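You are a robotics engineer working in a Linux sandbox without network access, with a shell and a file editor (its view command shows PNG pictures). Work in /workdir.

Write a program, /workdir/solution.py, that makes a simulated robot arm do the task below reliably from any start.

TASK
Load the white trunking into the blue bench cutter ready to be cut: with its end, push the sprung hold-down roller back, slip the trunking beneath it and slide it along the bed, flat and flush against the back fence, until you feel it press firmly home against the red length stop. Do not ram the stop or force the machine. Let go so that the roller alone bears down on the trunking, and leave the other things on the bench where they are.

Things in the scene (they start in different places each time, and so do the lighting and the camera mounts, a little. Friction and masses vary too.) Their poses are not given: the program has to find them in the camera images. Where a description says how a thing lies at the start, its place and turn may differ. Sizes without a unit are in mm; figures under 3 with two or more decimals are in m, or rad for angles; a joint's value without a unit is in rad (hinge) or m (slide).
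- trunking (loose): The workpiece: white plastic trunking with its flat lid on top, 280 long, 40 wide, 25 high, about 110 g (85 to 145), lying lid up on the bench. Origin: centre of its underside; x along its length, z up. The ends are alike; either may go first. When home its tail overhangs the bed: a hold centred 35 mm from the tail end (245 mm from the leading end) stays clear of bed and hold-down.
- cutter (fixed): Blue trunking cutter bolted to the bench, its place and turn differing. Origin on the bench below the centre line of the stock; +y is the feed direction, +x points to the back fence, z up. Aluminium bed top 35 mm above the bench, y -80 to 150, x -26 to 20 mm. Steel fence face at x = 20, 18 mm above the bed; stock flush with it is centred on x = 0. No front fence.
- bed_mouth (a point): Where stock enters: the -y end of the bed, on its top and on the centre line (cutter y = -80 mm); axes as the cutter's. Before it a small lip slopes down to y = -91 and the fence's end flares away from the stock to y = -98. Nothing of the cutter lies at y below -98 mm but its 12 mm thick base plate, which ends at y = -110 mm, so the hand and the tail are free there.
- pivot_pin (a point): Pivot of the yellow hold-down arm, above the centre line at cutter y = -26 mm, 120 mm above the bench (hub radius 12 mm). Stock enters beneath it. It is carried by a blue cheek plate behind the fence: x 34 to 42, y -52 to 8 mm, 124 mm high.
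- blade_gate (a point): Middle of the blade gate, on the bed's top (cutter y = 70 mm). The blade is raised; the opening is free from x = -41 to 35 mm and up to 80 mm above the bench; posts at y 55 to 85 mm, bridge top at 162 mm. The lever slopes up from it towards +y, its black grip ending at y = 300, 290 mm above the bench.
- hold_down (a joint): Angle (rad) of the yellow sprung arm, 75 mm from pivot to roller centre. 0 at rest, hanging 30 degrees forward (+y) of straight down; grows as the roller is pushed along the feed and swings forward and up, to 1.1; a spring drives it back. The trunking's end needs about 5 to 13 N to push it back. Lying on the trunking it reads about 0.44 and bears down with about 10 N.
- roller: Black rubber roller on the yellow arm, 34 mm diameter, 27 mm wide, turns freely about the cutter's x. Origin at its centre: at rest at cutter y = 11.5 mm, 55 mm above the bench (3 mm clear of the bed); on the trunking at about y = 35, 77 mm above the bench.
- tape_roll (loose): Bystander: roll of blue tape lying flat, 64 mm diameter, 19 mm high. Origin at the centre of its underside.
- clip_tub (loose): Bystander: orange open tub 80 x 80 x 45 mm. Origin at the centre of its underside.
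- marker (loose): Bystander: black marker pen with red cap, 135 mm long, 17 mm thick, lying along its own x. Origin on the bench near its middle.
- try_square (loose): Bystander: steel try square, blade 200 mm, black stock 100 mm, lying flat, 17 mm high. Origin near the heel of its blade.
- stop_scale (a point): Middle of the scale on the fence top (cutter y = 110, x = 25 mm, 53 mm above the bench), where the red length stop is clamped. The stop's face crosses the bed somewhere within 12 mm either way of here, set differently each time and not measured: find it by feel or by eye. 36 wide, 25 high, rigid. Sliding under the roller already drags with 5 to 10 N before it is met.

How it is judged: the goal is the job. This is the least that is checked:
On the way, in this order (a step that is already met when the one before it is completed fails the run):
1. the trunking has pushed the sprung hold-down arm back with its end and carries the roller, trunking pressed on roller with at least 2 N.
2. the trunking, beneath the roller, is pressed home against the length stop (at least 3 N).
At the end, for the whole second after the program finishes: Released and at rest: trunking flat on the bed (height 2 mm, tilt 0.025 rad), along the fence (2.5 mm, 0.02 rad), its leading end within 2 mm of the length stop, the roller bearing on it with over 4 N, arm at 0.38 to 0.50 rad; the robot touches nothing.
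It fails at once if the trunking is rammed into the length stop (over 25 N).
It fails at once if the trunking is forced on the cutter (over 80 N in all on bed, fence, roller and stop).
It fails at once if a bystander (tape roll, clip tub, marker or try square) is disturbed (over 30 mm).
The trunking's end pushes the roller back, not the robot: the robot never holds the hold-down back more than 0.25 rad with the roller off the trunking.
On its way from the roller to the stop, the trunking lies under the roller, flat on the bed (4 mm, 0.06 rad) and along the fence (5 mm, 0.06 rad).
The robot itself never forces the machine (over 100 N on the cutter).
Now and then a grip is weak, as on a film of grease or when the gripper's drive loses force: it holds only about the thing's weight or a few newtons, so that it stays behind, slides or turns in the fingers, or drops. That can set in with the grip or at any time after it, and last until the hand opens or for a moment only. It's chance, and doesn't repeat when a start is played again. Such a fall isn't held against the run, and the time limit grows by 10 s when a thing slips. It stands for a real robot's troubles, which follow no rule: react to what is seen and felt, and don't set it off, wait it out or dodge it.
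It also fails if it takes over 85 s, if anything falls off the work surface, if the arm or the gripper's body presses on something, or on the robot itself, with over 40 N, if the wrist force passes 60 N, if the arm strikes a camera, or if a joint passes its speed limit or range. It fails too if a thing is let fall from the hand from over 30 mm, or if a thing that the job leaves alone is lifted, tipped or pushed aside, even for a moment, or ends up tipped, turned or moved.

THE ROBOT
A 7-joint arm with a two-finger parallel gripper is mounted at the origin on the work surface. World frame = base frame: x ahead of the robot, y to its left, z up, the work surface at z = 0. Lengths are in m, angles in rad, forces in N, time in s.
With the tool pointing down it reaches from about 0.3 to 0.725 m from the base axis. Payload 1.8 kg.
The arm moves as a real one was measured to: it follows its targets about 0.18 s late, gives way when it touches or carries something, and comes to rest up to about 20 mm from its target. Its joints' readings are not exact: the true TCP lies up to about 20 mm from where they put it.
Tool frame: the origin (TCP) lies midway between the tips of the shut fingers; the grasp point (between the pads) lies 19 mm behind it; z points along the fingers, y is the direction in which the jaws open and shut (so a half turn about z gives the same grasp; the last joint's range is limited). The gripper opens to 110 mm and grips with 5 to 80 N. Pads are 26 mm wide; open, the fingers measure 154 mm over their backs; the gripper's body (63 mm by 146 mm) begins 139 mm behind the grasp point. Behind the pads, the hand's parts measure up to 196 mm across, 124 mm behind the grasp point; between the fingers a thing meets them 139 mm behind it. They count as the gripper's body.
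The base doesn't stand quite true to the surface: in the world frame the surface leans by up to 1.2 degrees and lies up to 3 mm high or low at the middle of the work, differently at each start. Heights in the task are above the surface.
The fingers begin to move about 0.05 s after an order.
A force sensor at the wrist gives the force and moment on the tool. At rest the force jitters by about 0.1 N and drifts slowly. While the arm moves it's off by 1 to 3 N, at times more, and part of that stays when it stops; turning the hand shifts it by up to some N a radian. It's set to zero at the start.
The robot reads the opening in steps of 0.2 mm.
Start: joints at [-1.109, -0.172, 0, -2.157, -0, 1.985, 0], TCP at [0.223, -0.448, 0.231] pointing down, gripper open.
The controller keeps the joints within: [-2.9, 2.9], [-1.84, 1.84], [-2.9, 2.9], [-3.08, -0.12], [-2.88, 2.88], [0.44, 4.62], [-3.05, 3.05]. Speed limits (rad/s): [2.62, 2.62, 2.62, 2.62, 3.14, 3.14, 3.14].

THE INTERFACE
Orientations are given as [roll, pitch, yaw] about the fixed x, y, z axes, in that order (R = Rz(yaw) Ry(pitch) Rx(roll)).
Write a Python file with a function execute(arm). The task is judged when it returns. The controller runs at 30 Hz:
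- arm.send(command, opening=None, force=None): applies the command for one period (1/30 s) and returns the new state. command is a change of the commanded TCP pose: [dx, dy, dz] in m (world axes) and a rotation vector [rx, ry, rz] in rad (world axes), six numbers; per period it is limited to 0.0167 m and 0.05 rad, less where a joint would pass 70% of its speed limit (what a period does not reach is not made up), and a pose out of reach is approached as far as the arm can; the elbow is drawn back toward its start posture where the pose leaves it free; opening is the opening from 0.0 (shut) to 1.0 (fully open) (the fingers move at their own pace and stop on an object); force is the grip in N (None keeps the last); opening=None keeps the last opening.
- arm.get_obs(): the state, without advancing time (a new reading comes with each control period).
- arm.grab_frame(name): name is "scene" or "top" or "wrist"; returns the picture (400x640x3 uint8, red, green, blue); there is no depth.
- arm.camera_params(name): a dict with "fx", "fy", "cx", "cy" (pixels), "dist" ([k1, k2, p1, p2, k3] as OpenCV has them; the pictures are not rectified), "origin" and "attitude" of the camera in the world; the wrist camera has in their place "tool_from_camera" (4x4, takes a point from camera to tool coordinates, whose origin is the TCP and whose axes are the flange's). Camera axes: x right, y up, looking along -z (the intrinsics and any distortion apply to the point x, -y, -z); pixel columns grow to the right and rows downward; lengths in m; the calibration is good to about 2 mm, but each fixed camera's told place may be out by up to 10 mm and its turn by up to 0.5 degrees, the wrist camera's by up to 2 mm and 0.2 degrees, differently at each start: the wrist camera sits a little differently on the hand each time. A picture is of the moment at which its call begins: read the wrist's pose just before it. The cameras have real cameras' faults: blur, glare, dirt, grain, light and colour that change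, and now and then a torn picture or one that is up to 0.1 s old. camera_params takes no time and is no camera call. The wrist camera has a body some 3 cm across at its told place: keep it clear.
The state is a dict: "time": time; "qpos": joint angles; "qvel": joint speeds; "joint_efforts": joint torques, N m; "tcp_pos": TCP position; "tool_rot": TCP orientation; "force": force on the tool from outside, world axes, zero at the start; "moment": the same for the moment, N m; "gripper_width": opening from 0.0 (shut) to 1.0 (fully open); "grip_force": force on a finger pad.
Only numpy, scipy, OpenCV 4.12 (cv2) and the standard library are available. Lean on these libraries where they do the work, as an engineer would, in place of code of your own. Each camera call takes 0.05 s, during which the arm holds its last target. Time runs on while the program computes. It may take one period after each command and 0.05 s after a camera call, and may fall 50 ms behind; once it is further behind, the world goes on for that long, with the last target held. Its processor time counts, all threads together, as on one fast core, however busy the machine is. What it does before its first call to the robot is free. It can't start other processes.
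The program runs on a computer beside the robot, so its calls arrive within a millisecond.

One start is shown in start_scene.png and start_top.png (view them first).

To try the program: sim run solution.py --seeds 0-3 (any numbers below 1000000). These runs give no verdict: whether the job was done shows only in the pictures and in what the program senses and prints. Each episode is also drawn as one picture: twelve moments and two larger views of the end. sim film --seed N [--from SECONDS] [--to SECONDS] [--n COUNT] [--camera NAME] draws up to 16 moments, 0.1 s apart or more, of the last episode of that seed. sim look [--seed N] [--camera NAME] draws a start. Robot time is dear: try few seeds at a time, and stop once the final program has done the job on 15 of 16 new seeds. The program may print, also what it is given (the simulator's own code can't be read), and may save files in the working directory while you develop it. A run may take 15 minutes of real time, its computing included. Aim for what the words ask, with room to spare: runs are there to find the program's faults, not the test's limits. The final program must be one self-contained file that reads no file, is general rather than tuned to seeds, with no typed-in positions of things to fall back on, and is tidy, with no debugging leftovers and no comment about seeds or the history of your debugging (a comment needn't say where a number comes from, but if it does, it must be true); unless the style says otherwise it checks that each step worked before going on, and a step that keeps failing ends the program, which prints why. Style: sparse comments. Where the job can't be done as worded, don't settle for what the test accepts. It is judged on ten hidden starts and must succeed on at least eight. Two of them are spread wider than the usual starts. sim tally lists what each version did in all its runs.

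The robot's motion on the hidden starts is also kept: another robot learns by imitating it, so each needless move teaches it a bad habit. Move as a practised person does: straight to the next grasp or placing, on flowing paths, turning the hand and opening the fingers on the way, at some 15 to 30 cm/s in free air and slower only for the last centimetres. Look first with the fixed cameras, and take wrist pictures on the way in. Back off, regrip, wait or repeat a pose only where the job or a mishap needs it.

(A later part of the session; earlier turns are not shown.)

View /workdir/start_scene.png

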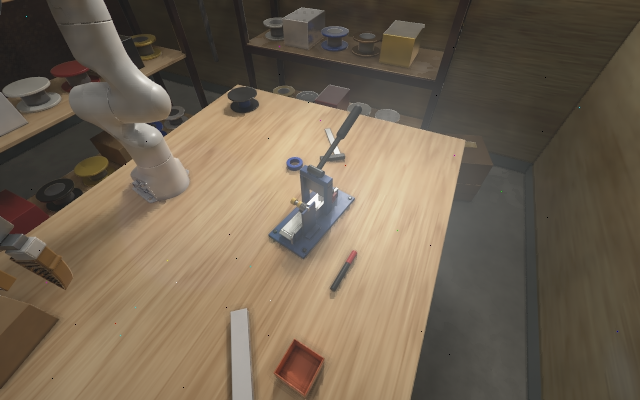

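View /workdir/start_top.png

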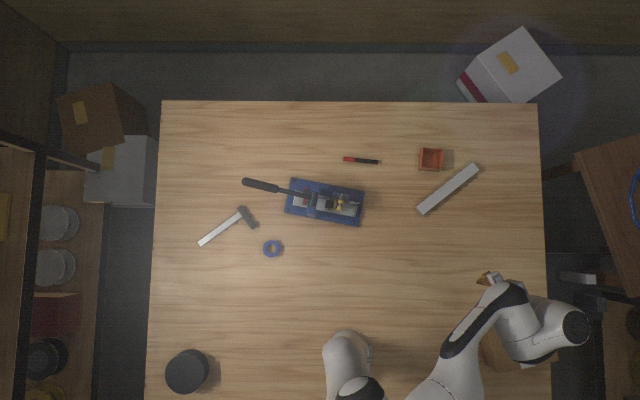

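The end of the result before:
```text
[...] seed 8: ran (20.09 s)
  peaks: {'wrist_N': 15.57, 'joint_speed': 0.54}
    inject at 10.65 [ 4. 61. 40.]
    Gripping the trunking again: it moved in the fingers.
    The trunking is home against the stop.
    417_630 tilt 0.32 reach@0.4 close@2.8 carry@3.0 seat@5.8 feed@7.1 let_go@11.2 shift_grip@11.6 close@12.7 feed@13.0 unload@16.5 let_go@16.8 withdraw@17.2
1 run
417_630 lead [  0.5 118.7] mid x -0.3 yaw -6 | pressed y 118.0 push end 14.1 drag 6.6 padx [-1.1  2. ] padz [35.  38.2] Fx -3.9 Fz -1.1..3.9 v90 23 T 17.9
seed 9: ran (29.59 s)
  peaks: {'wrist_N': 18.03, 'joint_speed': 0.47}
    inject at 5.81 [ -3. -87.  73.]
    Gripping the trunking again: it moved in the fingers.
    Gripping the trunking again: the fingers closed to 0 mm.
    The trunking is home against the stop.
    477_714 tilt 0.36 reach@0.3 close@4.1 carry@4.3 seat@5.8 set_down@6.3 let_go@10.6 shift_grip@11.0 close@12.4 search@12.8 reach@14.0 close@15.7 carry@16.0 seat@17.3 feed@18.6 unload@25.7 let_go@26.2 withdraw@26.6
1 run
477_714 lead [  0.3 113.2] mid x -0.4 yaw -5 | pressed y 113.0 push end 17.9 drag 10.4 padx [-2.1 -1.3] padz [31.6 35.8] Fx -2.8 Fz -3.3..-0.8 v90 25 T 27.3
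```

```bash
cd /workdir; python3 an.py 520_610 l 8.6 16 4 | cut -c1-128,146-200; python3 an.py 477_714 l 5.7 16 5 | cut -c1-128,146-200;  python3 an.py 417_630 l 10.4 14 3 | cut -c1-128,146-200; python3 an.py 477_714 v 5.7 15 1
```

View /workdir/pics/a.png

```text
t ph | lead xyz, rot(pitch,roll,yaw) | err goal | trim | F | M
 8.66 feed      2.8   -3.8   34.1   -10   -9  -13 |    -1  -14   -0  -10   -9    3 |    3  11   7  -5 -10 -40 |   -2.7  -8.2   0  0.87 w37.4 g60 s1.0 l2.0 pad   -0.4  36.4
 8.84 feed      2.9   -0.9   34.1   -10   -7  -13 |    -1  -13   -0  -11   -7    3 |    4  17   7   2  -5 -42 |   -2.7  -9.0   0  0.92 w37.4 g60 s1.0 l2.0 pad   -0.4  36.6
 9.03 feed      8.9    6.0   34.8    -6   -0  -28 |     1  -10   -0   -7   -0  -12 |    4  21   7   7  -4 -39 |   -1.9  -5.1   1  0.33 w39.8 g2 s1.0 l2.0 pad    2.0  36.4
 9.21 feed      8.4   23.7   36.6     6    8  -26 |     1    0   -1    6    8  -11 |    4  20   7   7  -6 -35 |   -1.1  -3.7   0  0.16 w39.8 g2 s1.0 l2.0 pad    1.9  35.1
 9.44 set_d     8.8   37.6   39.6    15   12  -25 |     0    6    1    1   -1   -0 |    3  16   7   3  -9 -33 |   -1.4  -2.4   1  0.21 w39.8 g1 s0.0 l0.0 pad    2.6  36.0
 9.57 set_d     9.4   39.6   40.0    17   14  -28 |     1   13    1    3    1   -3 |    3  12   7   0 -11 -31 |   -1.3  -2.1   1  0.19 w39.8 g1 s0.0 l0.0 pad    2.6  35.8
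 9.71 set_d    10.6   38.7   40.4    18   14  -32 |     1   16    1    4    1   -7 |    2   8   7  -2 -12 -28 |   -0.6   0.6   0  0.09 w39.8 g2 s0.0 l0.0 pad    2.7  35.9
 9.84 set_d    11.4   35.1   39.7    17   14  -38 |    -0   13    2    3    1  -13 |    2   4   6  -4 -13 -23 |   -0.5   0.3   1  0.09 w39.8 g2 s0.0 l0.0 pad    2.0  35.5
 9.97 set_d    12.4   30.1   38.7    15   15  -46 |    -1    8    6    1    3  -21 |    3   1   6  -5 -14 -16 |   -0.7   0.2   0  0.12 w39.8 g2 s0.0 l0.0 pad    0.9  35.1
10.11 set_d    11.5   26.7   37.8    14   14  -46 |    -2    5   10   -0    2  -22 |    3  -1   5  -5 -15  -6 |   -0.5   0.1   1  0.07 w39.8 g2 s0.0 l0.0 pad    0.0  34.4
10.24 set_d     8.5   25.5   35.8    15   15  -40 |    -3    3   11    1    2  -16 |    4  -2   3  -5 -15   1 |    0.0  -0.3   1 -0.03 w39.8 g1 s0.0 l0.0 pad   -1.5  32.1
10.38 set_d     5.5   25.3   32.6    18   17  -33 |    -5    3    9    4    4   -8 |    6  -3   1  -6 -17   6 |   -0.4  -0.2   0 -0.03 w39.8 g1 s0.0 l0.0 pad   -2.7  28.1
10.51 set_d     4.3   24.9   28.6    21   18  -27 |    -4    2    7    7    5   -2 |    7  -4   0  -9 -19   8 |   -0.2   0.2   0 -0.03 w39.8 g1 s0.0 l0.0 pad   -2.4  23.5
10.64 set_d     5.0   24.1   24.2    21   17  -24 |    -3    2    5    7    4    1 |    8  -5  -0 -12 -21   8 |   -0.4  -0.7   1  0.01 w39.8 g1 s0.0 l0.0 pad   -1.0  19.0
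10.78 set_d     4.5   24.0   22.0    23   19  -22 |    -3    1    5    9    6    3 |    9  -5  -1 -15 -23   7 |   -1.6  -0.4   3  0.18 w39.8 g1 s0.0 l0.0 pad   -1.0  16.5
10.91 set_d     4.9   23.6   20.8    22   18  -22 |    -2    1    6    8    5    3 |   10  -6  -2 -19 -25   5 |   -1.8  -0.0   3  0.16 w39.8 g1 s0.0 l0.0 pad   -0.6  15.4
11.04 set_d     6.0   23.2   19.1    20   16  -23 |    -1    0    7    6    3    2 |   11  -6  -3 -22 -27   4 |   -2.3  -0.1   4  0.28 w39.8 g2 s0.0 l0.0 pad    0.4  14.3
11.18 set_d     6.9   23.0   16.9    18   14  -23 |    -1    0    8    4    1    2 |   11  -6  -4 -24 -28   3 |   -2.4  -0.5   5  0.35 w39.8 g2 s0.0 l0.0 pad    1.2  12.5
11.31 set_d     7.1   22.8   14.3    17   14  -23 |    -0   -0    1    0    0   -0 |   11  -6   6 -26 -28   3 |   -2.9  -0.3   6  0.40 w39.8 g3 s0.0 l0.0 pad    1.5  10.2
11.44 set_d     8.5   22.4   14.5    16   12  -23 |     1   -0    1   -1   -2    0 |   11  -6   4 -26 -28   2 |   -1.1   0.1   1  0.19 w39.8 g3 s0.0 l0.0 pad    2.9  10.6
11.62 let_g     1.6   -9.0   69.1   244   11    6 |     4   -1    2   -4   -7    1 |   11  -6   4 -26 -28   2 |    0.2  -0.3   1 -0.08 w59.5 g0 s0.0 l0.0 pad    2.6   9.4
11.76 let_g     1.6   -9.0   69.1   244   11    6 |     5   -2    3   -5   -9    0 |   11  -6   4 -26 -28   2 |    0.2  -0.1   1 -0.05 w73.1 g0 s0.0 l0.0 pad    2.6   9.4
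11.94 shift     1.8   -8.9   69.3   245   10    6 |     6    0    4   -6   -9   -4 |   10  -6   3 -24 -24   2 |   -0.1  -0.3   1 -0.06 w74.1 g0 s0.0 l0.0 pad    2.8   9.4
12.07 shift     1.8   -8.9   69.3   245   10    6 |     5    3    4   -7   -8   -9 |    8  -5   2 -21 -20   3 |   -0.2  -0.3   1 -0.06 w74.1 g0 s0.0 l0.0 pad    2.8   9.4
12.21 shift     1.8   -8.9   69.3   245   10    6 |     5    6    5   -9   -9  -18 |    6  -5   1 -18 -16   6 |   -0.0  -0.0   1 -0.05 w74.1 g0 s0.0 l0.0 pad    2.8   9.4
12.34 shift     1.8   -8.9   69.3   245   10    6 |     4    8    4  -11  -11  -21 |    4  -4  -0 -14 -11   9 |    0.4  -0.5   1 -0.05 w74.1 g0 s0.0 l0.0 pad    2.8   9.4
12.47 shift     1.8   -8.9   69.3   245   10    6 |     4    7    2  -13  -14  -21 |    3  -4  -1 -10  -6  12 |   -0.1  -0.2   1 -0.06 w74.1 g0 s0.0 l0.0 pad    2.8   9.4
12.61 shift     1.8   -8.9   69.3   245   10    6 |     4    4    0  -12  -13  -15 |    2  -4  -1  -5  -1  15 |    0.4  -0.9   1 -0.05 w74.1 g0 s0.0 l0.0 pad    2.8   9.4
12.74 shift     1.8   -8.9   69.3   245   10    6 |     3    0   -2   -8   -8   -8 |    1  -3  -0  -1   3  18 |   -0.3  -0.7   1 -0.06 w74.1 g0 s0.0 l0.0 pad    2.8   9.4
12.88 shift     1.8   -8.9   69.3   245   10    6 |     3   -0   -2   -3   -3   -5 |    0  -2   1   0   6  19 |   -0.1  -0.3   1 -0.04 w74.1 g0 s0.0 l0.0 pad    2.8   9.4
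13.01 shift     1.8   -8.9   69.3   245   10    6 |     2    0   -2    0   -0   -2 |   -0  -2   1   1   6  20 |   -0.1  -0.4   1 -0.04 w74.1 g0 s0.0 l0.0 pad    2.8   9.4
13.14 shift     1.8   -8.9   69.3   245   10    6 |     2    1   -1    2    1   -0 |   -1  -2   2   0   6  21 |    0.2  -0.2   1 -0.04 w74.1 g0 s0.0 l0.0 pad    2.8   9.4
13.28 shift     1.8   -8.9   69.3   245   10    6 |     2    1   -1    2    2    0 |   -2  -2   2  -1   5  20 |    0.1  -0.5   1 -0.04 w74.1 g0 s0.0 l0.0 pad    2.8   9.4
13.41 shift     1.8   -8.9   69.3   245   10    6 |     2    1   -1    2    2    1 |   -2  -3   3  -2   4  20 |    0.1  -0.5   1 -0.03 w74.1 g0 s0.0 l0.0 pad    2.8   9.4
13.54 shift     1.8   -8.9   69.3   245   10    6 |     2    1   -1    2    2    1 |   -3  -3   3  -2   3  20 |    0.1  -0.4   1 -0.04 w74.1 g0 s0.0 l0.0 pad    2.8   9.4
13.72 close    -1.2  -22.2   54.1   190    7   32 |     2    0   -1    2    1    1 |   -4  -3   4  -3   3  19 |    0.2  -0.5   1 -0.05 w74.1 g0 s0.0 l0.0 pad    6.6   7.5
13.86 close    -1.2  -22.2   54.1   190    7   32 |     1   -0   -1    2    1    1 |   -4  -3   4  -3   3  19 |    1.0  -0.2   0 -0.23 w41.8 g1 s0.0 l0.0 pad    6.6   7.5
14.04 seat      2.6  -22.7   54.0   190   12    7 |     2   -0   -2    8    2    2 |   -4  -3   4  -4   2  19 |   -0.1   0.0   0 -0.08 w37.4 g60 s0.0 l0.0 pad    4.1   7.5
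14.22 seat      1.7  -23.5   53.8   187   13   10 |     4    0  -10   48    4    6 |   -5  -3   5  -9   1  17 |   -0.1  -0.2  -0 -0.10 w37.4 g60 s0.0 l0.0 pad    3.9   8.0
14.41 seat     -4.1  -25.6   53.7   162   16   25 |     4   -2  -16   86   11   24 |   -6  -2   7 -19  -1   9 |   -0.8   0.2  -0 -0.11 w37.4 g60 s0.0 l0.0 pad    1.8  13.8
14.59 seat     -4.7  -25.9   50.0    99   19   25 |     5   -3  -14   78   17   25 |   -6  -1   8 -24  -4   2 |    0.4   0.2   0 -0.06 w37.4 g60 s0.0 l0.0 pad    1.2  25.5
14.78 seat     -8.9  -20.1   49.0    37   13   21 |     3    2   -2   36   13   21 |   -6  -1   8 -25  -7  -3 |   -0.4   0.5   0 -0.08 w37.4 g60 s0.0 l0.0 pad   -3.8  39.9
14.96 seat    -13.3  -16.0   48.9    10    6   17 |    -3    6    8   11    7   18 |   -6  -2   6 -24  -9 -10 |   -0.2  -0.1  -0 -0.07 w37.4 g60 s0.0 l0.0 pad   -9.0  46.3
15.14 seat    -13.8  -19.3   44.6     5    4    9 |    -6    3    6    5    4    9 |   -4  -4   3 -24 -12 -17 |    0.7  -0.1   0 -0.08 w37.4 g60 s0.0 l0.0 pad  -11.5  43.3
15.32 feed    -14.5  -22.2   42.2     3    4    3 |    -8   -1    5    3    4    3 |   -1  -5   1 -25 -14 -20 |    0.2  -0.0   1 -0.04 w37.4 g60 s0.0 l2.0 pad  -13.7  41.4
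15.51 feed    -13.7  -22.1   41.3     2    2    3 |    -8   -4    4    2    2    7 |    3  -4  -2 -26 -16 -23 |   -0.3  -1.1   1  0.18 w37.4 g60 s0.0 l2.0 pad  -12.9  40.8
15.69 feed    -10.8  -20.7   39.1    -0   -1    1 |    -9   -4    2   -1   -1   11 |    6  -3  -3 -26 -16 -26 |   -0.3  -1.4   2  0.20 w37.4 g60 s0.0 l2.0 pad  -10.6  39.2
15.88 feed     -6.2  -17.8   36.9    -3   -2   -9 |    -8   -3    1   -3   -2    7 |    8  -3  -4 -25 -15 -28 |   -0.4  -1.8   2  0.18 w37.4 g60 s0.0 l2.0 pad   -8.4  37.7
t ph | lead xyz, rot(pitch,roll,yaw) | err goal | trim | F | M
 5.78 carry    -2.4  -91.0   73.5   -22   -9  -67 |   -10   -5    5  -20  -11  -67 |   -1   0   8 -15  -8   2 |    0.7   0.2  -1 -0.05 w37.4 g60 s0.0 l0.0 pad  -19.1  78.8
 5.99 seat     -1.1  -79.4   69.4   -31   -4  -24 |    -0    4    5  -33   -7  -23 |   -2  -3   7 -10  -5   2 |   -0.2  -0.4   0 -0.07 w39.8 g0 s0.0 l0.0 pad   -7.1  77.0
 6.31 set_d    -6.2  -86.2   69.2   -15    4  -14 |    -1    4   -3   -2    0   -5 |   -3  -5   4   3   0   6 |   -0.9  -1.0   0 -0.03 w39.8 g0 s0.0 l0.0 pad   -9.7  73.0
 6.47 set_d    -6.7  -89.7   71.1   -13    5  -16 |    -2    9   -2    0    2   -6 |   -2  -5   5   7   0  10 |   -0.3  -0.1  -0 -0.01 w39.8 g0 s0.0 l0.0 pad  -10.6  74.3
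 6.64 set_d    -6.4  -99.5   76.5   -11    2  -16 |    -2   16    3    2   -2   -6 |   -1  -5   4   7   0  13 |   -0.6   0.4   0 -0.02 w39.8 g0 s0.0 l0.0 pad  -10.2  79.3
 6.81 set_d    -5.4 -114.2   79.1    -9   -2  -16 |    -1   17    5    4   -6   -6 |   -1  -5   3   6   2  15 |   -0.7  -0.4   0 -0.03 w39.8 g0 s0.0 l0.0 pad   -9.3  81.2
 6.97 set_d    -5.5 -130.6   77.3    -8   -2  -15 |    -1   12    3    5   -5   -5 |   -0  -4   1   5   4  17 |   -1.1  -0.6   0 -0.05 w39.8 g0 s0.0 l0.0 pad   -9.2  79.3
 7.14 set_d    -4.9 -142.4   74.5    -7    0  -14 |     0    3    0    6   -3   -4 |   -0  -3   1   3   6  19 |   -0.8  -1.2  -0 -0.03 w39.8 g0 s0.0 l0.0 pad   -8.3  76.3
 7.31 set_d    -3.6 -145.9   72.3    -7    2  -13 |     2   -1    5    6   -2   -3 |   -1  -1   1  -1   7  21 |   -0.5  -0.9   0 -0.06 w39.8 g0 s0.0 l0.0 pad   -6.8  74.0
 7.47 set_d    -5.5 -144.7   69.7    -4    6  -10 |     0   -0   14   10    2   -1 |   -1  -0   1  -5   7  22 |   -1.2  -0.8   0 -0.05 w39.8 g0 s0.0 l0.0 pad   -8.0  70.6
 7.64 set_d    -8.9 -141.3   64.3     4   15   -4 |    -2    3   17   17   11    5 |   -1  -1  -0 -11   3  21 |   -1.0  -0.4   0 -0.01 w39.8 g0 s0.0 l0.0 pad  -10.0  63.2
 7.81 set_d    -8.1 -140.8   53.0     4   16   -3 |    -1    3   13   17   12    7 |   -1  -2  -2 -19  -2  18 |   -0.4  -0.6  -0 -0.05 w39.8 g0 s0.0 l0.0 pad   -8.8  52.0
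 7.97 set_d    -6.6 -141.7   40.3    -1   12   -4 |     1    2    8   12    8    5 |   -1  -3  -2 -25  -6  16 |   -0.5  -0.3  -0 -0.04 w39.8 g0 s0.0 l0.0 pad   -7.6  40.7
 8.14 set_d    -6.2 -142.5   31.5    -7    9   -6 |     0    2    5    6    5    4 |   -1  -4  -2 -29  -9  14 |   -0.8  -0.5   0 -0.05 w39.8 g0 s0.0 l0.0 pad   -7.5  33.2
 8.31 set_d    -6.3 -143.5   26.2   -12    6   -7 |    -0    1    5    1    3    2 |   -1  -4  -1 -30 -11  13 |   -0.7  -0.6   0 -0.04 w39.8 g0 s0.0 l0.0 pad   -8.0  29.1
 8.47 set_d    -6.6 -144.3   22.7   -16    5   -8 |    -1   -0    5   -3    1    1 |   -1  -4  -2 -30 -12  12 |   -0.9  -0.6   0 -0.04 w39.8 g0 s0.0 l0.0 pad   -8.5  26.6
 8.64 set_d    -7.0 -144.6   19.7   -17    4   -8 |    -1   -1    6   -4    1    1 |   -0  -4  -2 -27 -12  11 |   -0.9  -0.3   0 -0.04 w39.8 g0 s0.0 l0.0 pad   -9.0  23.9
 8.81 set_d    -7.2 -144.6   16.1   -17    5   -8 |    -1   -1    5   -4    1    2 |    0  -4  -3 -25 -13  10 |   -0.6  -0.6   0 -0.04 w39.8 g0 s0.0 l0.0 pad   -9.1  20.3
 8.97 set_d    -7.4 -144.5   12.0   -16    6   -8 |    -1   -1    4   -3    2    2 |    1  -3  -3 -23 -14   9 |   -0.6  -0.6  -0 -0.04 w39.8 g0 s0.0 l0.0 pad   -9.2  16.0
 9.14 set_d    -7.5 -144.3    8.2   -16    6   -7 |    -2   -1    3   -3    3    2 |    1  -3  -3 -22 -15   8 |   -0.9  -0.5   0 -0.03 w39.8 g0 s0.0 l0.0 pad   -9.3  12.0
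 9.31 set_d    -7.5 -144.3    4.9   -15    6   -7 |    -1   -1    3   -2    3    2 |    2  -3  -3 -20 -17   7 |   -0.8  -0.5  -0 -0.04 w39.8 g0 s0.0 l0.0 pad   -9.2   8.7
 9.47 set_d    -7.2 -144.5    2.2   -16    6   -7 |    -1   -1    3   -3    3    2 |    3  -2  -2 -19 -18   5 |   -0.7  -0.8   0 -0.02 w39.8 g0 s0.0 l0.0 pad   -9.0   6.1
 9.64 set_d    -7.1 -144.7   -0.4   -16    6   -7 |    -1   -1    3   -3    2    2 |    3  -2  -2 -17 -20   4 |   -0.9  -0.6   0 -0.02 w39.8 g0 s0.0 l0.0 pad   -8.8   3.5
 9.81 set_d    -6.9 -144.7   -3.2   -16    6   -7 |    -1   -1    4   -3    2    2 |    4  -2  -2 -15 -21   3 |   -0.7  -0.8   0 -0.03 w39.8 g0 s0.0 l0.0 pad   -8.7   0.8
 9.97 set_d    -6.5 -144.5   -5.6   -15    5   -8 |    -1   -1    4   -2    2    2 |    4  -1  -2 -14 -22   1 |   -1.2  -1.1   2  0.06 w39.8 g1 s0.0 l0.0 pad   -8.4  -1.9
10.14 set_d    -6.2 -144.5   -5.5   -14    4   -8 |    -1   -1    7   -1    1    1 |    4  -1  -3 -13 -23   1 |   -1.8  -1.1   3  0.09 w39.8 g2 s0.0 l0.0 pad   -8.2  -2.0
10.31 set_d    -6.1 -144.5   -5.8   -13    4   -9 |    -1   -1    9   -0    0    1 |    5  -0  -5 -12 -23   0 |   -2.3  -1.5   5  0.18 w39.8 g3 s0.0 l0.0 pad   -8.3  -2.5
10.47 set_d    -5.8 -144.8   -5.5   -13    3   -9 |     0   -0    1   -1   -1   -0 |    5   0  -1 -12 -23  -0 |   -2.8  -0.4   4  0.23 w39.8 g2 s0.0 l0.0 pad   -8.1  -2.2
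10.69 let_g    -8.6 -141.8   20.8    96    2   -3 |     0   -0    1   -0   -1   -1 |    5   0  -1 -12 -23  -0 |   -2.3  -0.7   3  0.13 w59.5 g2 s0.0 l0.0 pad   -9.5  -2.9
10.86 let_g    -8.6 -141.8   20.8    96    2   -3 |     0   -0    1   -0   -1   -1 |    5   0  -1 -12 -23  -0 |   -2.5  -0.6   4  0.21 w73.6 g2 s0.0 l0.0 pad   -9.5  -2.9
11.07 shift    -8.6 -141.8   20.8    96    2   -3 |     1   -2    2   -4   -1   -7 |    5   0  -2 -12 -22   1 |   -2.9  -0.6   4  0.21 w74.1 g2 s0.0 l0.0 pad   -9.5  -2.9
11.24 shift    -8.6 -141.8   20.8    96    2   -3 |     2   -3    4   -9   -3  -10 |    4   1  -3 -10 -21   2 |   -2.5  -1.2   3  0.16 w74.1 g2 s0.0 l0.0 pad   -9.5  -2.9
11.41 shift    -8.6 -141.8   20.8    96    2   -3 |     2   -4    4   -9   -5   -6 |    3   2  -4  -7 -18   3 |   -2.1  -1.7   4  0.09 w74.1 g2 s0.0 l0.0 pad   -9.5  -2.9
11.57 shift    -8.6 -141.8   20.8    96    2   -3 |     2   -3    4   -9   -5   -4 |    2   3  -6  -2 -15   4 |   -1.9  -2.1   4  0.06 w74.1 g2 s0.0 l0.0 pad   -9.5  -2.9
11.74 shift    -8.6 -141.8   20.8    96    2   -3 |     2   -3    3   -9   -5   -4 |    1   5  -7   3 -12   6 |   -2.0  -2.6   5  0.03 w74.1 g3 s0.0 l0.0 pad   -9.5  -2.9
11.91 shift    -8.6 -141.8   20.8    96    2   -3 |     2   -3    3   -8   -5   -4 |    0   6  -9   7  -9   8 |   -2.0  -3.0   6 -0.00 w74.1 g3 s0.0 l0.0 pad   -9.5  -2.9
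12.07 shift    -8.6 -141.8   20.8    96    2   -3 |     2   -3    3   -7   -6   -3 |   -1   8 -10  12  -6  10 |   -2.1  -3.4   7  0.00 w74.1 g4 s0.0 l0.0 pad   -9.5  -2.9
12.24 shift    -8.6 -141.8   20.8    96    2   -3 |     2   -3    3   -7   -6   -3 |   -2   9 -12  16  -3  12 |   -1.9  -3.7   8 -0.00 w74.1 g4 s0.0 l0.0 pad   -9.5  -2.9
12.46 close    -8.6 -141.8   20.8    96    2   -3 |     3   -3    3   -5   -7   -4 |   -2  10 -12  18  -1  13 |    0.2  -1.6   8 -0.23 w64.9 g4 s0.0 l0.0 pad   -9.5  -2.9
12.62 close    -8.6 -141.8   20.8    96    2   -3 |     4    1    3    3  -10   -3 |   -2  10 -12  18  -1  13 |   -0.2  -1.2  10 -0.07 w7.8 g5 s0.0 l0.0 pad   -9.5  -2.9
12.79 close    -8.6 -141.8   20.8    96    2   -3 |     4    2    3    4   -9   -2 |   -2  10 -12  18  -1  13 |   -0.6  -2.0  10 -0.07 w0.5 g5 s0.0 l0.0 pad   -9.5  -2.9
12.96 searc    -8.6 -141.8   20.8    96    2   -3 |     1   -0   -9   -0   -1    0 |   -4  -5   5  -7   2   4 |   -1.0  -0.2   3  0.03 w32.5 g1 s0.0 l0.0 pad   -9.5  -2.9
13.12 searc    -8.6 -141.8   20.8    96    2   -3 |     1   -3  -29   -2   -2   -1 |   -5  -4   6  -6   4   5 |   -1.1  -1.1  -0 -0.04 w98.4 g0 s0.0 l0.0 pad   -9.5  -2.9
13.29 searc    -8.6 -141.8   20.8    96    2   -3 |     0   -3  -42    5   -0    6 |   -5  -3   8  -7   5   4 |   -0.7  -1.1  -0 -0.03 w109.5 g0 s0.0 l0.0 pad   -9.5  -2.9
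13.46 searc    -8.6 -141.8   20.8    96    2   -3 |     2   -2  -37    8   -5   16 |   -5  -3   8  -8   5   2 |   -1.0  -0.6  -0 -0.03 w110.0 g0 s0.0 l0.0 pad   -9.5  -2.9
13.62 searc    -8.6 -141.8   20.8    96    2   -3 |     2   -2  -18    4  -10   15 |   -5  -2   8  -9   6   0 |   -0.2  -0.4   0 -0.04 w110.0 g0 s0.0 l0.0 pad   -9.5  -2.9
13.79 searc    -8.6 -141.8   20.8    96    2   -3 |     2   -2    3   -1  -14   12 |   -6  -2   6  -9   9  -3 |   -0.7  -0.7   1 -0.03 w110.0 g0 s0.0 l0.0 pad   -9.5  -2.9
14.01 reach    -4.8  -89.7   31.4    83   -1   -8 |     1   -4    7   -1  -13    8 |   -6  -1   0  -8  19  -9 |   -0.3   0.1  -0 -0.03 w108.3 g0 s0.0 l0.0 pad   -6.8  11.1
14.18 reach    -4.8  -89.7   31.4    83   -1   -8 |    -0  -15   10    5   -7    4 |   -6   1  -2  -8  24 -12 |   -0.2  -0.6  -0 -0.05 w69.2 g0 s0.0 l0.0 pad   -6.8  11.1
14.39 reach    -5.0  -89.3   31.1    88   -1   -8 |    -5  -22   14   18   15    6 |   -5   2  -3 -14  20 -13 |    0.3  -0.6  -0 -0.01 w66.1 g0 s0.0 l0.0 pad   -6.9   9.5
14.61 reach    -5.0  -90.0   30.5    87   -2   -7 |    -3  -10   14    9   25   12 |   -4   2  -2 -17  13 -15 |   -0.0   0.4  -0 -0.06 w66.1 g0 s0.0 l0.0 pad   -6.7   9.1
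14.82 reach    -5.2  -90.3   29.9    89   -2   -6 |    -5    0   11   -4   25   10 |   -3   1  -1 -17   4 -19 |   -0.6  -0.0   0 -0.05 w66.1 g0 s0.0 l0.0 pad   -6.6   8.0
14.99 reach    -5.2  -90.3   29.9    89   -2   -6 |    -7    0   16   -9   24   -3 |   -2  -0   1 -15  -5 -20 |    0.2  -0.1   0 -0.03 w66.1 g0 s0.0 l0.0 pad   -6.6   8.0
15.21 reach    -5.4  -89.7   29.7    88   -1   -7 |    -6   -1   15   -8   21  -17 |    1  -1   1 -11 -15 -14 |   -0.5  -0.1   0 -0.04 w66.1 g0 s0.0 l0.0 pad   -7.0   7.9
15.43 reach    -5.1  -89.5   29.4    89   -1   -7 |    -3   -1   11   -4   11  -13 |    2  -1   1  -8 -22  -6 |   -0.1  -0.3  -0 -0.05 w66.1 g0 s0.0 l0.0 pad   -6.7   7.3
15.59 reach    -5.1  -89.5   29.4    89   -1   -7 |    -2   -1    6   -1    6   -7 |    3  -1   1  -8 -25  -2 |   -0.4  -0.3   0 -0.05 w66.1 g0 s0.0 l0.0 pad   -6.7   7.3
15.81 close    -4.9  -89.5   29.6    88   -4   -6 |    -1   -0    0    2    3   -2 |    4  -1   1  -8 -26  -1 |   -0.4  -0.4  -0 -0.03 w56.8 g0 s0.0 l0.0 pad   -6.4   7.9
t ph | lead xyz, rot(pitch,roll,yaw) | err goal | trim | F | M
10.40 feed      4.3   38.7   38.5     7    3  -15 |     1   -6   -0    7    2    1 |   11  34   9  28 -12 -58 |   -3.4  -6.1  -0  1.33 w37.4 g60 s-0.4 l2.0 pad    0.5  36.9
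10.55 feed      3.6   54.6   39.6    14    6  -14 |     2    5   -0   14    6    1 |   10  32   9  25 -14 -58 |   -3.4  -6.2  -0  1.27 w37.4 g60 s-0.4 l2.0 pad    0.2  36.2
10.65 feed      3.8   61.2   40.1    15    7  -14 |     1    5   -0   15    7    1 |   10  29   9  21 -15 -58 |   -3.1  -5.8   0  1.24 w37.4 g60 s-0.5 l2.0 pad    0.3  36.4
10.80 feed      8.1   66.0   40.3    16    6  -29 |     2    3   -0   16    6  -14 |    9  24   9  14 -17 -55 |   -2.9  -4.5   0  0.48 w39.6 g2 s-0.5 l2.0 pad    0.9  36.4
10.95 feed     10.4   72.6   43.5    25    7  -38 |     2    3    1   25    6  -22 |    9  20   8   5 -20 -46 |   -2.6  -3.0   0  0.45 w39.8 g1 s-0.5 l2.0 pad    1.0  37.3
11.10 feed      9.7   79.2   43.8    23    6  -34 |     2    5    1   23    6  -18 |    8  15   8  -5 -22 -37 |   -2.4  -3.0   0  0.47 w39.8 g1 s-0.5 l2.0 pad    1.3  38.2
11.30 let_g     3.8   65.2   50.1    51    5  -11 |     1    2    1   -1   -3    0 |    8  15   8  -5 -22 -37 |   -0.5  -0.9   1  0.10 w49.1 g0 s0.0 l0.0 pad    0.9  37.6
11.40 let_g     3.8   65.2   50.1    51    5  -11 |     4    8    2    8   -7   -7 |    8  15   8  -5 -22 -37 |    0.5  -0.5   0  0.02 w70.4 g0 s0.0 l0.0 pad    0.9  37.6
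11.50 let_g     3.8   65.2   50.1    51    5  -11 |     6   12    3   10   -7   -9 |    8  15   8  -5 -22 -37 |    0.5  -0.2   0  0.03 w73.6 g0 s0.0 l0.0 pad    0.9  37.6
11.65 shift     3.0   63.3   49.1    50    5  -11 |     7   17    4   11   -7   -9 |    6  10   7 -10 -20 -33 |    0.3  -0.5   0  0.04 w74.1 g0 s0.0 l0.0 pad    0.3  36.8
11.75 shift     3.0   63.3   49.1    50    5  -11 |     7   19    4   11   -7  -10 |    4   6   6 -15 -17 -30 |    0.4  -0.0   1  0.03 w74.1 g0 s0.0 l0.0 pad    0.3  36.8
11.85 shift     3.0   63.3   49.1    50    5  -11 |     7   20    5   11   -6  -16 |    2   2   5 -18 -15 -25 |    0.3  -0.0   1  0.04 w74.1 g0 s0.0 l0.0 pad    0.3  36.8
11.95 shift     3.0   63.3   49.1    50    5  -11 |     6   19    5    9   -5  -26 |    1  -0   4 -21 -14 -20 |    0.6  -0.4   1  0.03 w74.1 g0 s0.0 l0.0 pad    0.3  36.8
12.05 shift     3.0   63.3   49.1    50    5  -11 |     4   14    4    3   -3  -32 |    0  -2   3 -22 -13 -13 |    0.5  -0.8   0  0.04 w74.1 g0 s0.0 l0.0 pad    0.3  36.8
12.15 shift     3.0   63.3   49.1    50    5  -11 |     2    9    4   -1   -3  -31 |   -0  -3   3 -22 -12  -6 |   -0.5  -0.2   1  0.05 w74.1 g0 s0.0 l0.0 pad    0.3  36.8
12.25 shift     3.0   63.3   49.1    50    5  -11 |     0    4    4   -5   -5  -28 |   -0  -3   2 -21 -11   2 |   -0.0  -1.1   1  0.06 w74.1 g0 s0.0 l0.0 pad    0.3  36.8
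12.35 shift     3.0   63.3   49.1    50    5  -11 |    -1    2    3   -7   -6  -22 |    0  -3   1 -19  -9   9 |    0.1  -0.5   1  0.03 w74.1 g0 s0.0 l0.0 pad    0.3  36.8
12.45 shift     3.0   63.3   49.1    50    5  -11 |    -1    2    3   -8   -6  -16 |    1  -3   0 -16  -7  15 |    0.2  -0.5   1  0.05 w74.1 g0 s0.0 l0.0 pad    0.3  36.8
12.55 shift     3.0   63.3   49.1    50    5  -11 |    -2    2    2   -9   -6   -9 |    1  -4  -0 -13  -5  19 |   -0.0  -0.4   0  0.05 w74.1 g0 s0.0 l0.0 pad    0.3  36.8
12.65 shift     3.0   63.3   49.1    50    5  -11 |    -1    1    1   -9   -7   -4 |    1  -4  -1 -10  -3  21 |   -0.2  -0.4   1  0.03 w74.1 g0 s0.0 l0.0 pad    0.3  36.8
12.80 close     1.3   64.8   49.5    48    5   -1 |     1    0   -1   -8   -7    0 |    1  -4  -1 -10  -3  21 |    0.3  -0.5   1  0.04 w64.9 g0 s0.0 l0.0 pad    0.9  37.5
12.90 close     1.3   64.8   49.5    48    5   -1 |     1   -0   -1   -7   -6    2 |    1  -4  -1 -10  -3  21 |   -0.7   0.1   1  0.23 w37.4 g60 s0.0 l0.0 pad    0.9  37.5
13.05 feed      2.4   63.4   47.9    51   -0   -8 |    -1   -3   -2   51   -0   -8 |    1  -4  -0 -12  -1  21 |   -0.6   0.3   1  0.08 w37.4 g60 s0.0 l2.0 pad    0.4  35.3
13.20 feed      1.2   64.3   44.1    35    4    2 |     0   -5   -1   35    4    6 |    1  -3   0 -19  -1  18 |   -0.9  -2.1   2 -0.48 w37.4 g60 s0.0 l2.0 pad    1.7  35.5
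13.30 feed      1.3   64.4   41.7    24    9    3 |     1  -12   -1   24    9   12 |    1  -2   1 -23  -3  16 |   -1.6  -3.2   2 -0.29 w37.4 g60 s0.0 l2.0 pad    2.0  35.8
13.45 feed      1.2   64.9   39.2    13   10    3 |     2  -15   -1   13   10   17 |    0   1   1 -28  -8  11 |   -2.1  -5.5   2 -0.03 w37.4 g60 s0.0 l2.0 pad    1.8  35.9
13.60 feed      1.4   65.1   35.9     0    3    2 |     2  -15   -1    0    2   18 |   -0   6   2 -29 -10   4 |   -1.7  -7.7   2  0.20 w37.4 g60 s0.1 l2.0 pad    1.8  35.9
13.75 feed      2.1   66.5   34.3    -9   -3   -2 |     1  -14   -0   -9   -3   14 |   -1  11   2 -25  -9  -2 |   -0.8  -7.5   2  0.19 w37.4 g60 s0.2 l2.0 pad    1.5  36.5
13.85 feed      2.3   69.6   34.5   -12   -4   -3 |     1  -13    0  -12   -4   13 |   -1  14   2 -22  -8  -6 |   -0.3  -7.5   3  0.17 w37.4 g60 s0.5 l2.0 pad    1.5  37.4
14.00 feed      2.4   76.3   34.5   -14   -1   -5 |     0  -11    1  -14   -1   11 |   -2  17   2 -16  -7 -11 |   -0.1  -7.1   2  0.13 w37.4 g60 s0.9 l2.0 pad    1.3  37.8
 5.88  T  -107.3   -0.6   10.3   451     8 m 1.0 0.0 1.0 1.0 | C   479.5  167.2   26.3  -18   13  152 m 1.0 1.0 0.0 1.0
 6.06  T  -104.6   -0.2   10.5   521     6 m 1.0 0.0 1.0 1.0 | C   478.6  168.2   26.5  -20    9  155 m 1.0 1.0 0.0 1.0
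 6.14  T  -103.8    0.3   10.6   517    12 m 1.0 0.0 0.3 0.8
 6.19  T  -105.4    0.6   10.7   564    11 m 1.0 0.0 0.2 1.0
10.51  T  -110.4   -2.4   11.6   294    17 m 0.9 0.0 0.9 0.0
10.89  T  -110.2   -3.1   11.5   314    16 m 0.8 0.0 0.9 0.0 | C   478.6  168.2   26.5  -20    9  155 m 0.0 0.0 0.0 0.0
12.31  T  -109.7   -2.8   10.4   316     2 m 0.8 0.0 0.9 0.0 | C   478.6  168.2   26.5  -20    9  155 m 0.0 0.0 0.0 0.0
13.89  T  -150.0   -2.4  123.5   320   -17 m 1.0 0.2 0.9 1.0 | C   478.4  166.3   23.5  -21   12  154 m 1.0 1.0 0.0 1.0
14.18  T  -148.0   -0.5  121.0   321    -8 m 1.0 0.0 1.0 1.0 | C   478.3  166.4   23.5  -21   12  154 m 1.0 1.0 0.0 1.0
14.46  T  -127.3    4.7  101.8   333    -5 m 1.0 0.0 1.0 1.0 | C   478.5  167.3   24.2  -20   13  154 m 1.0 1.0 0.0 1.0
14.74  T  -105.1    4.2   70.7   316   -10 m 1.0 0.0 1.0 1.0 | C   478.4  168.5   24.7  -20   12  154 m 1.0 1.0 0.0 1.0
```

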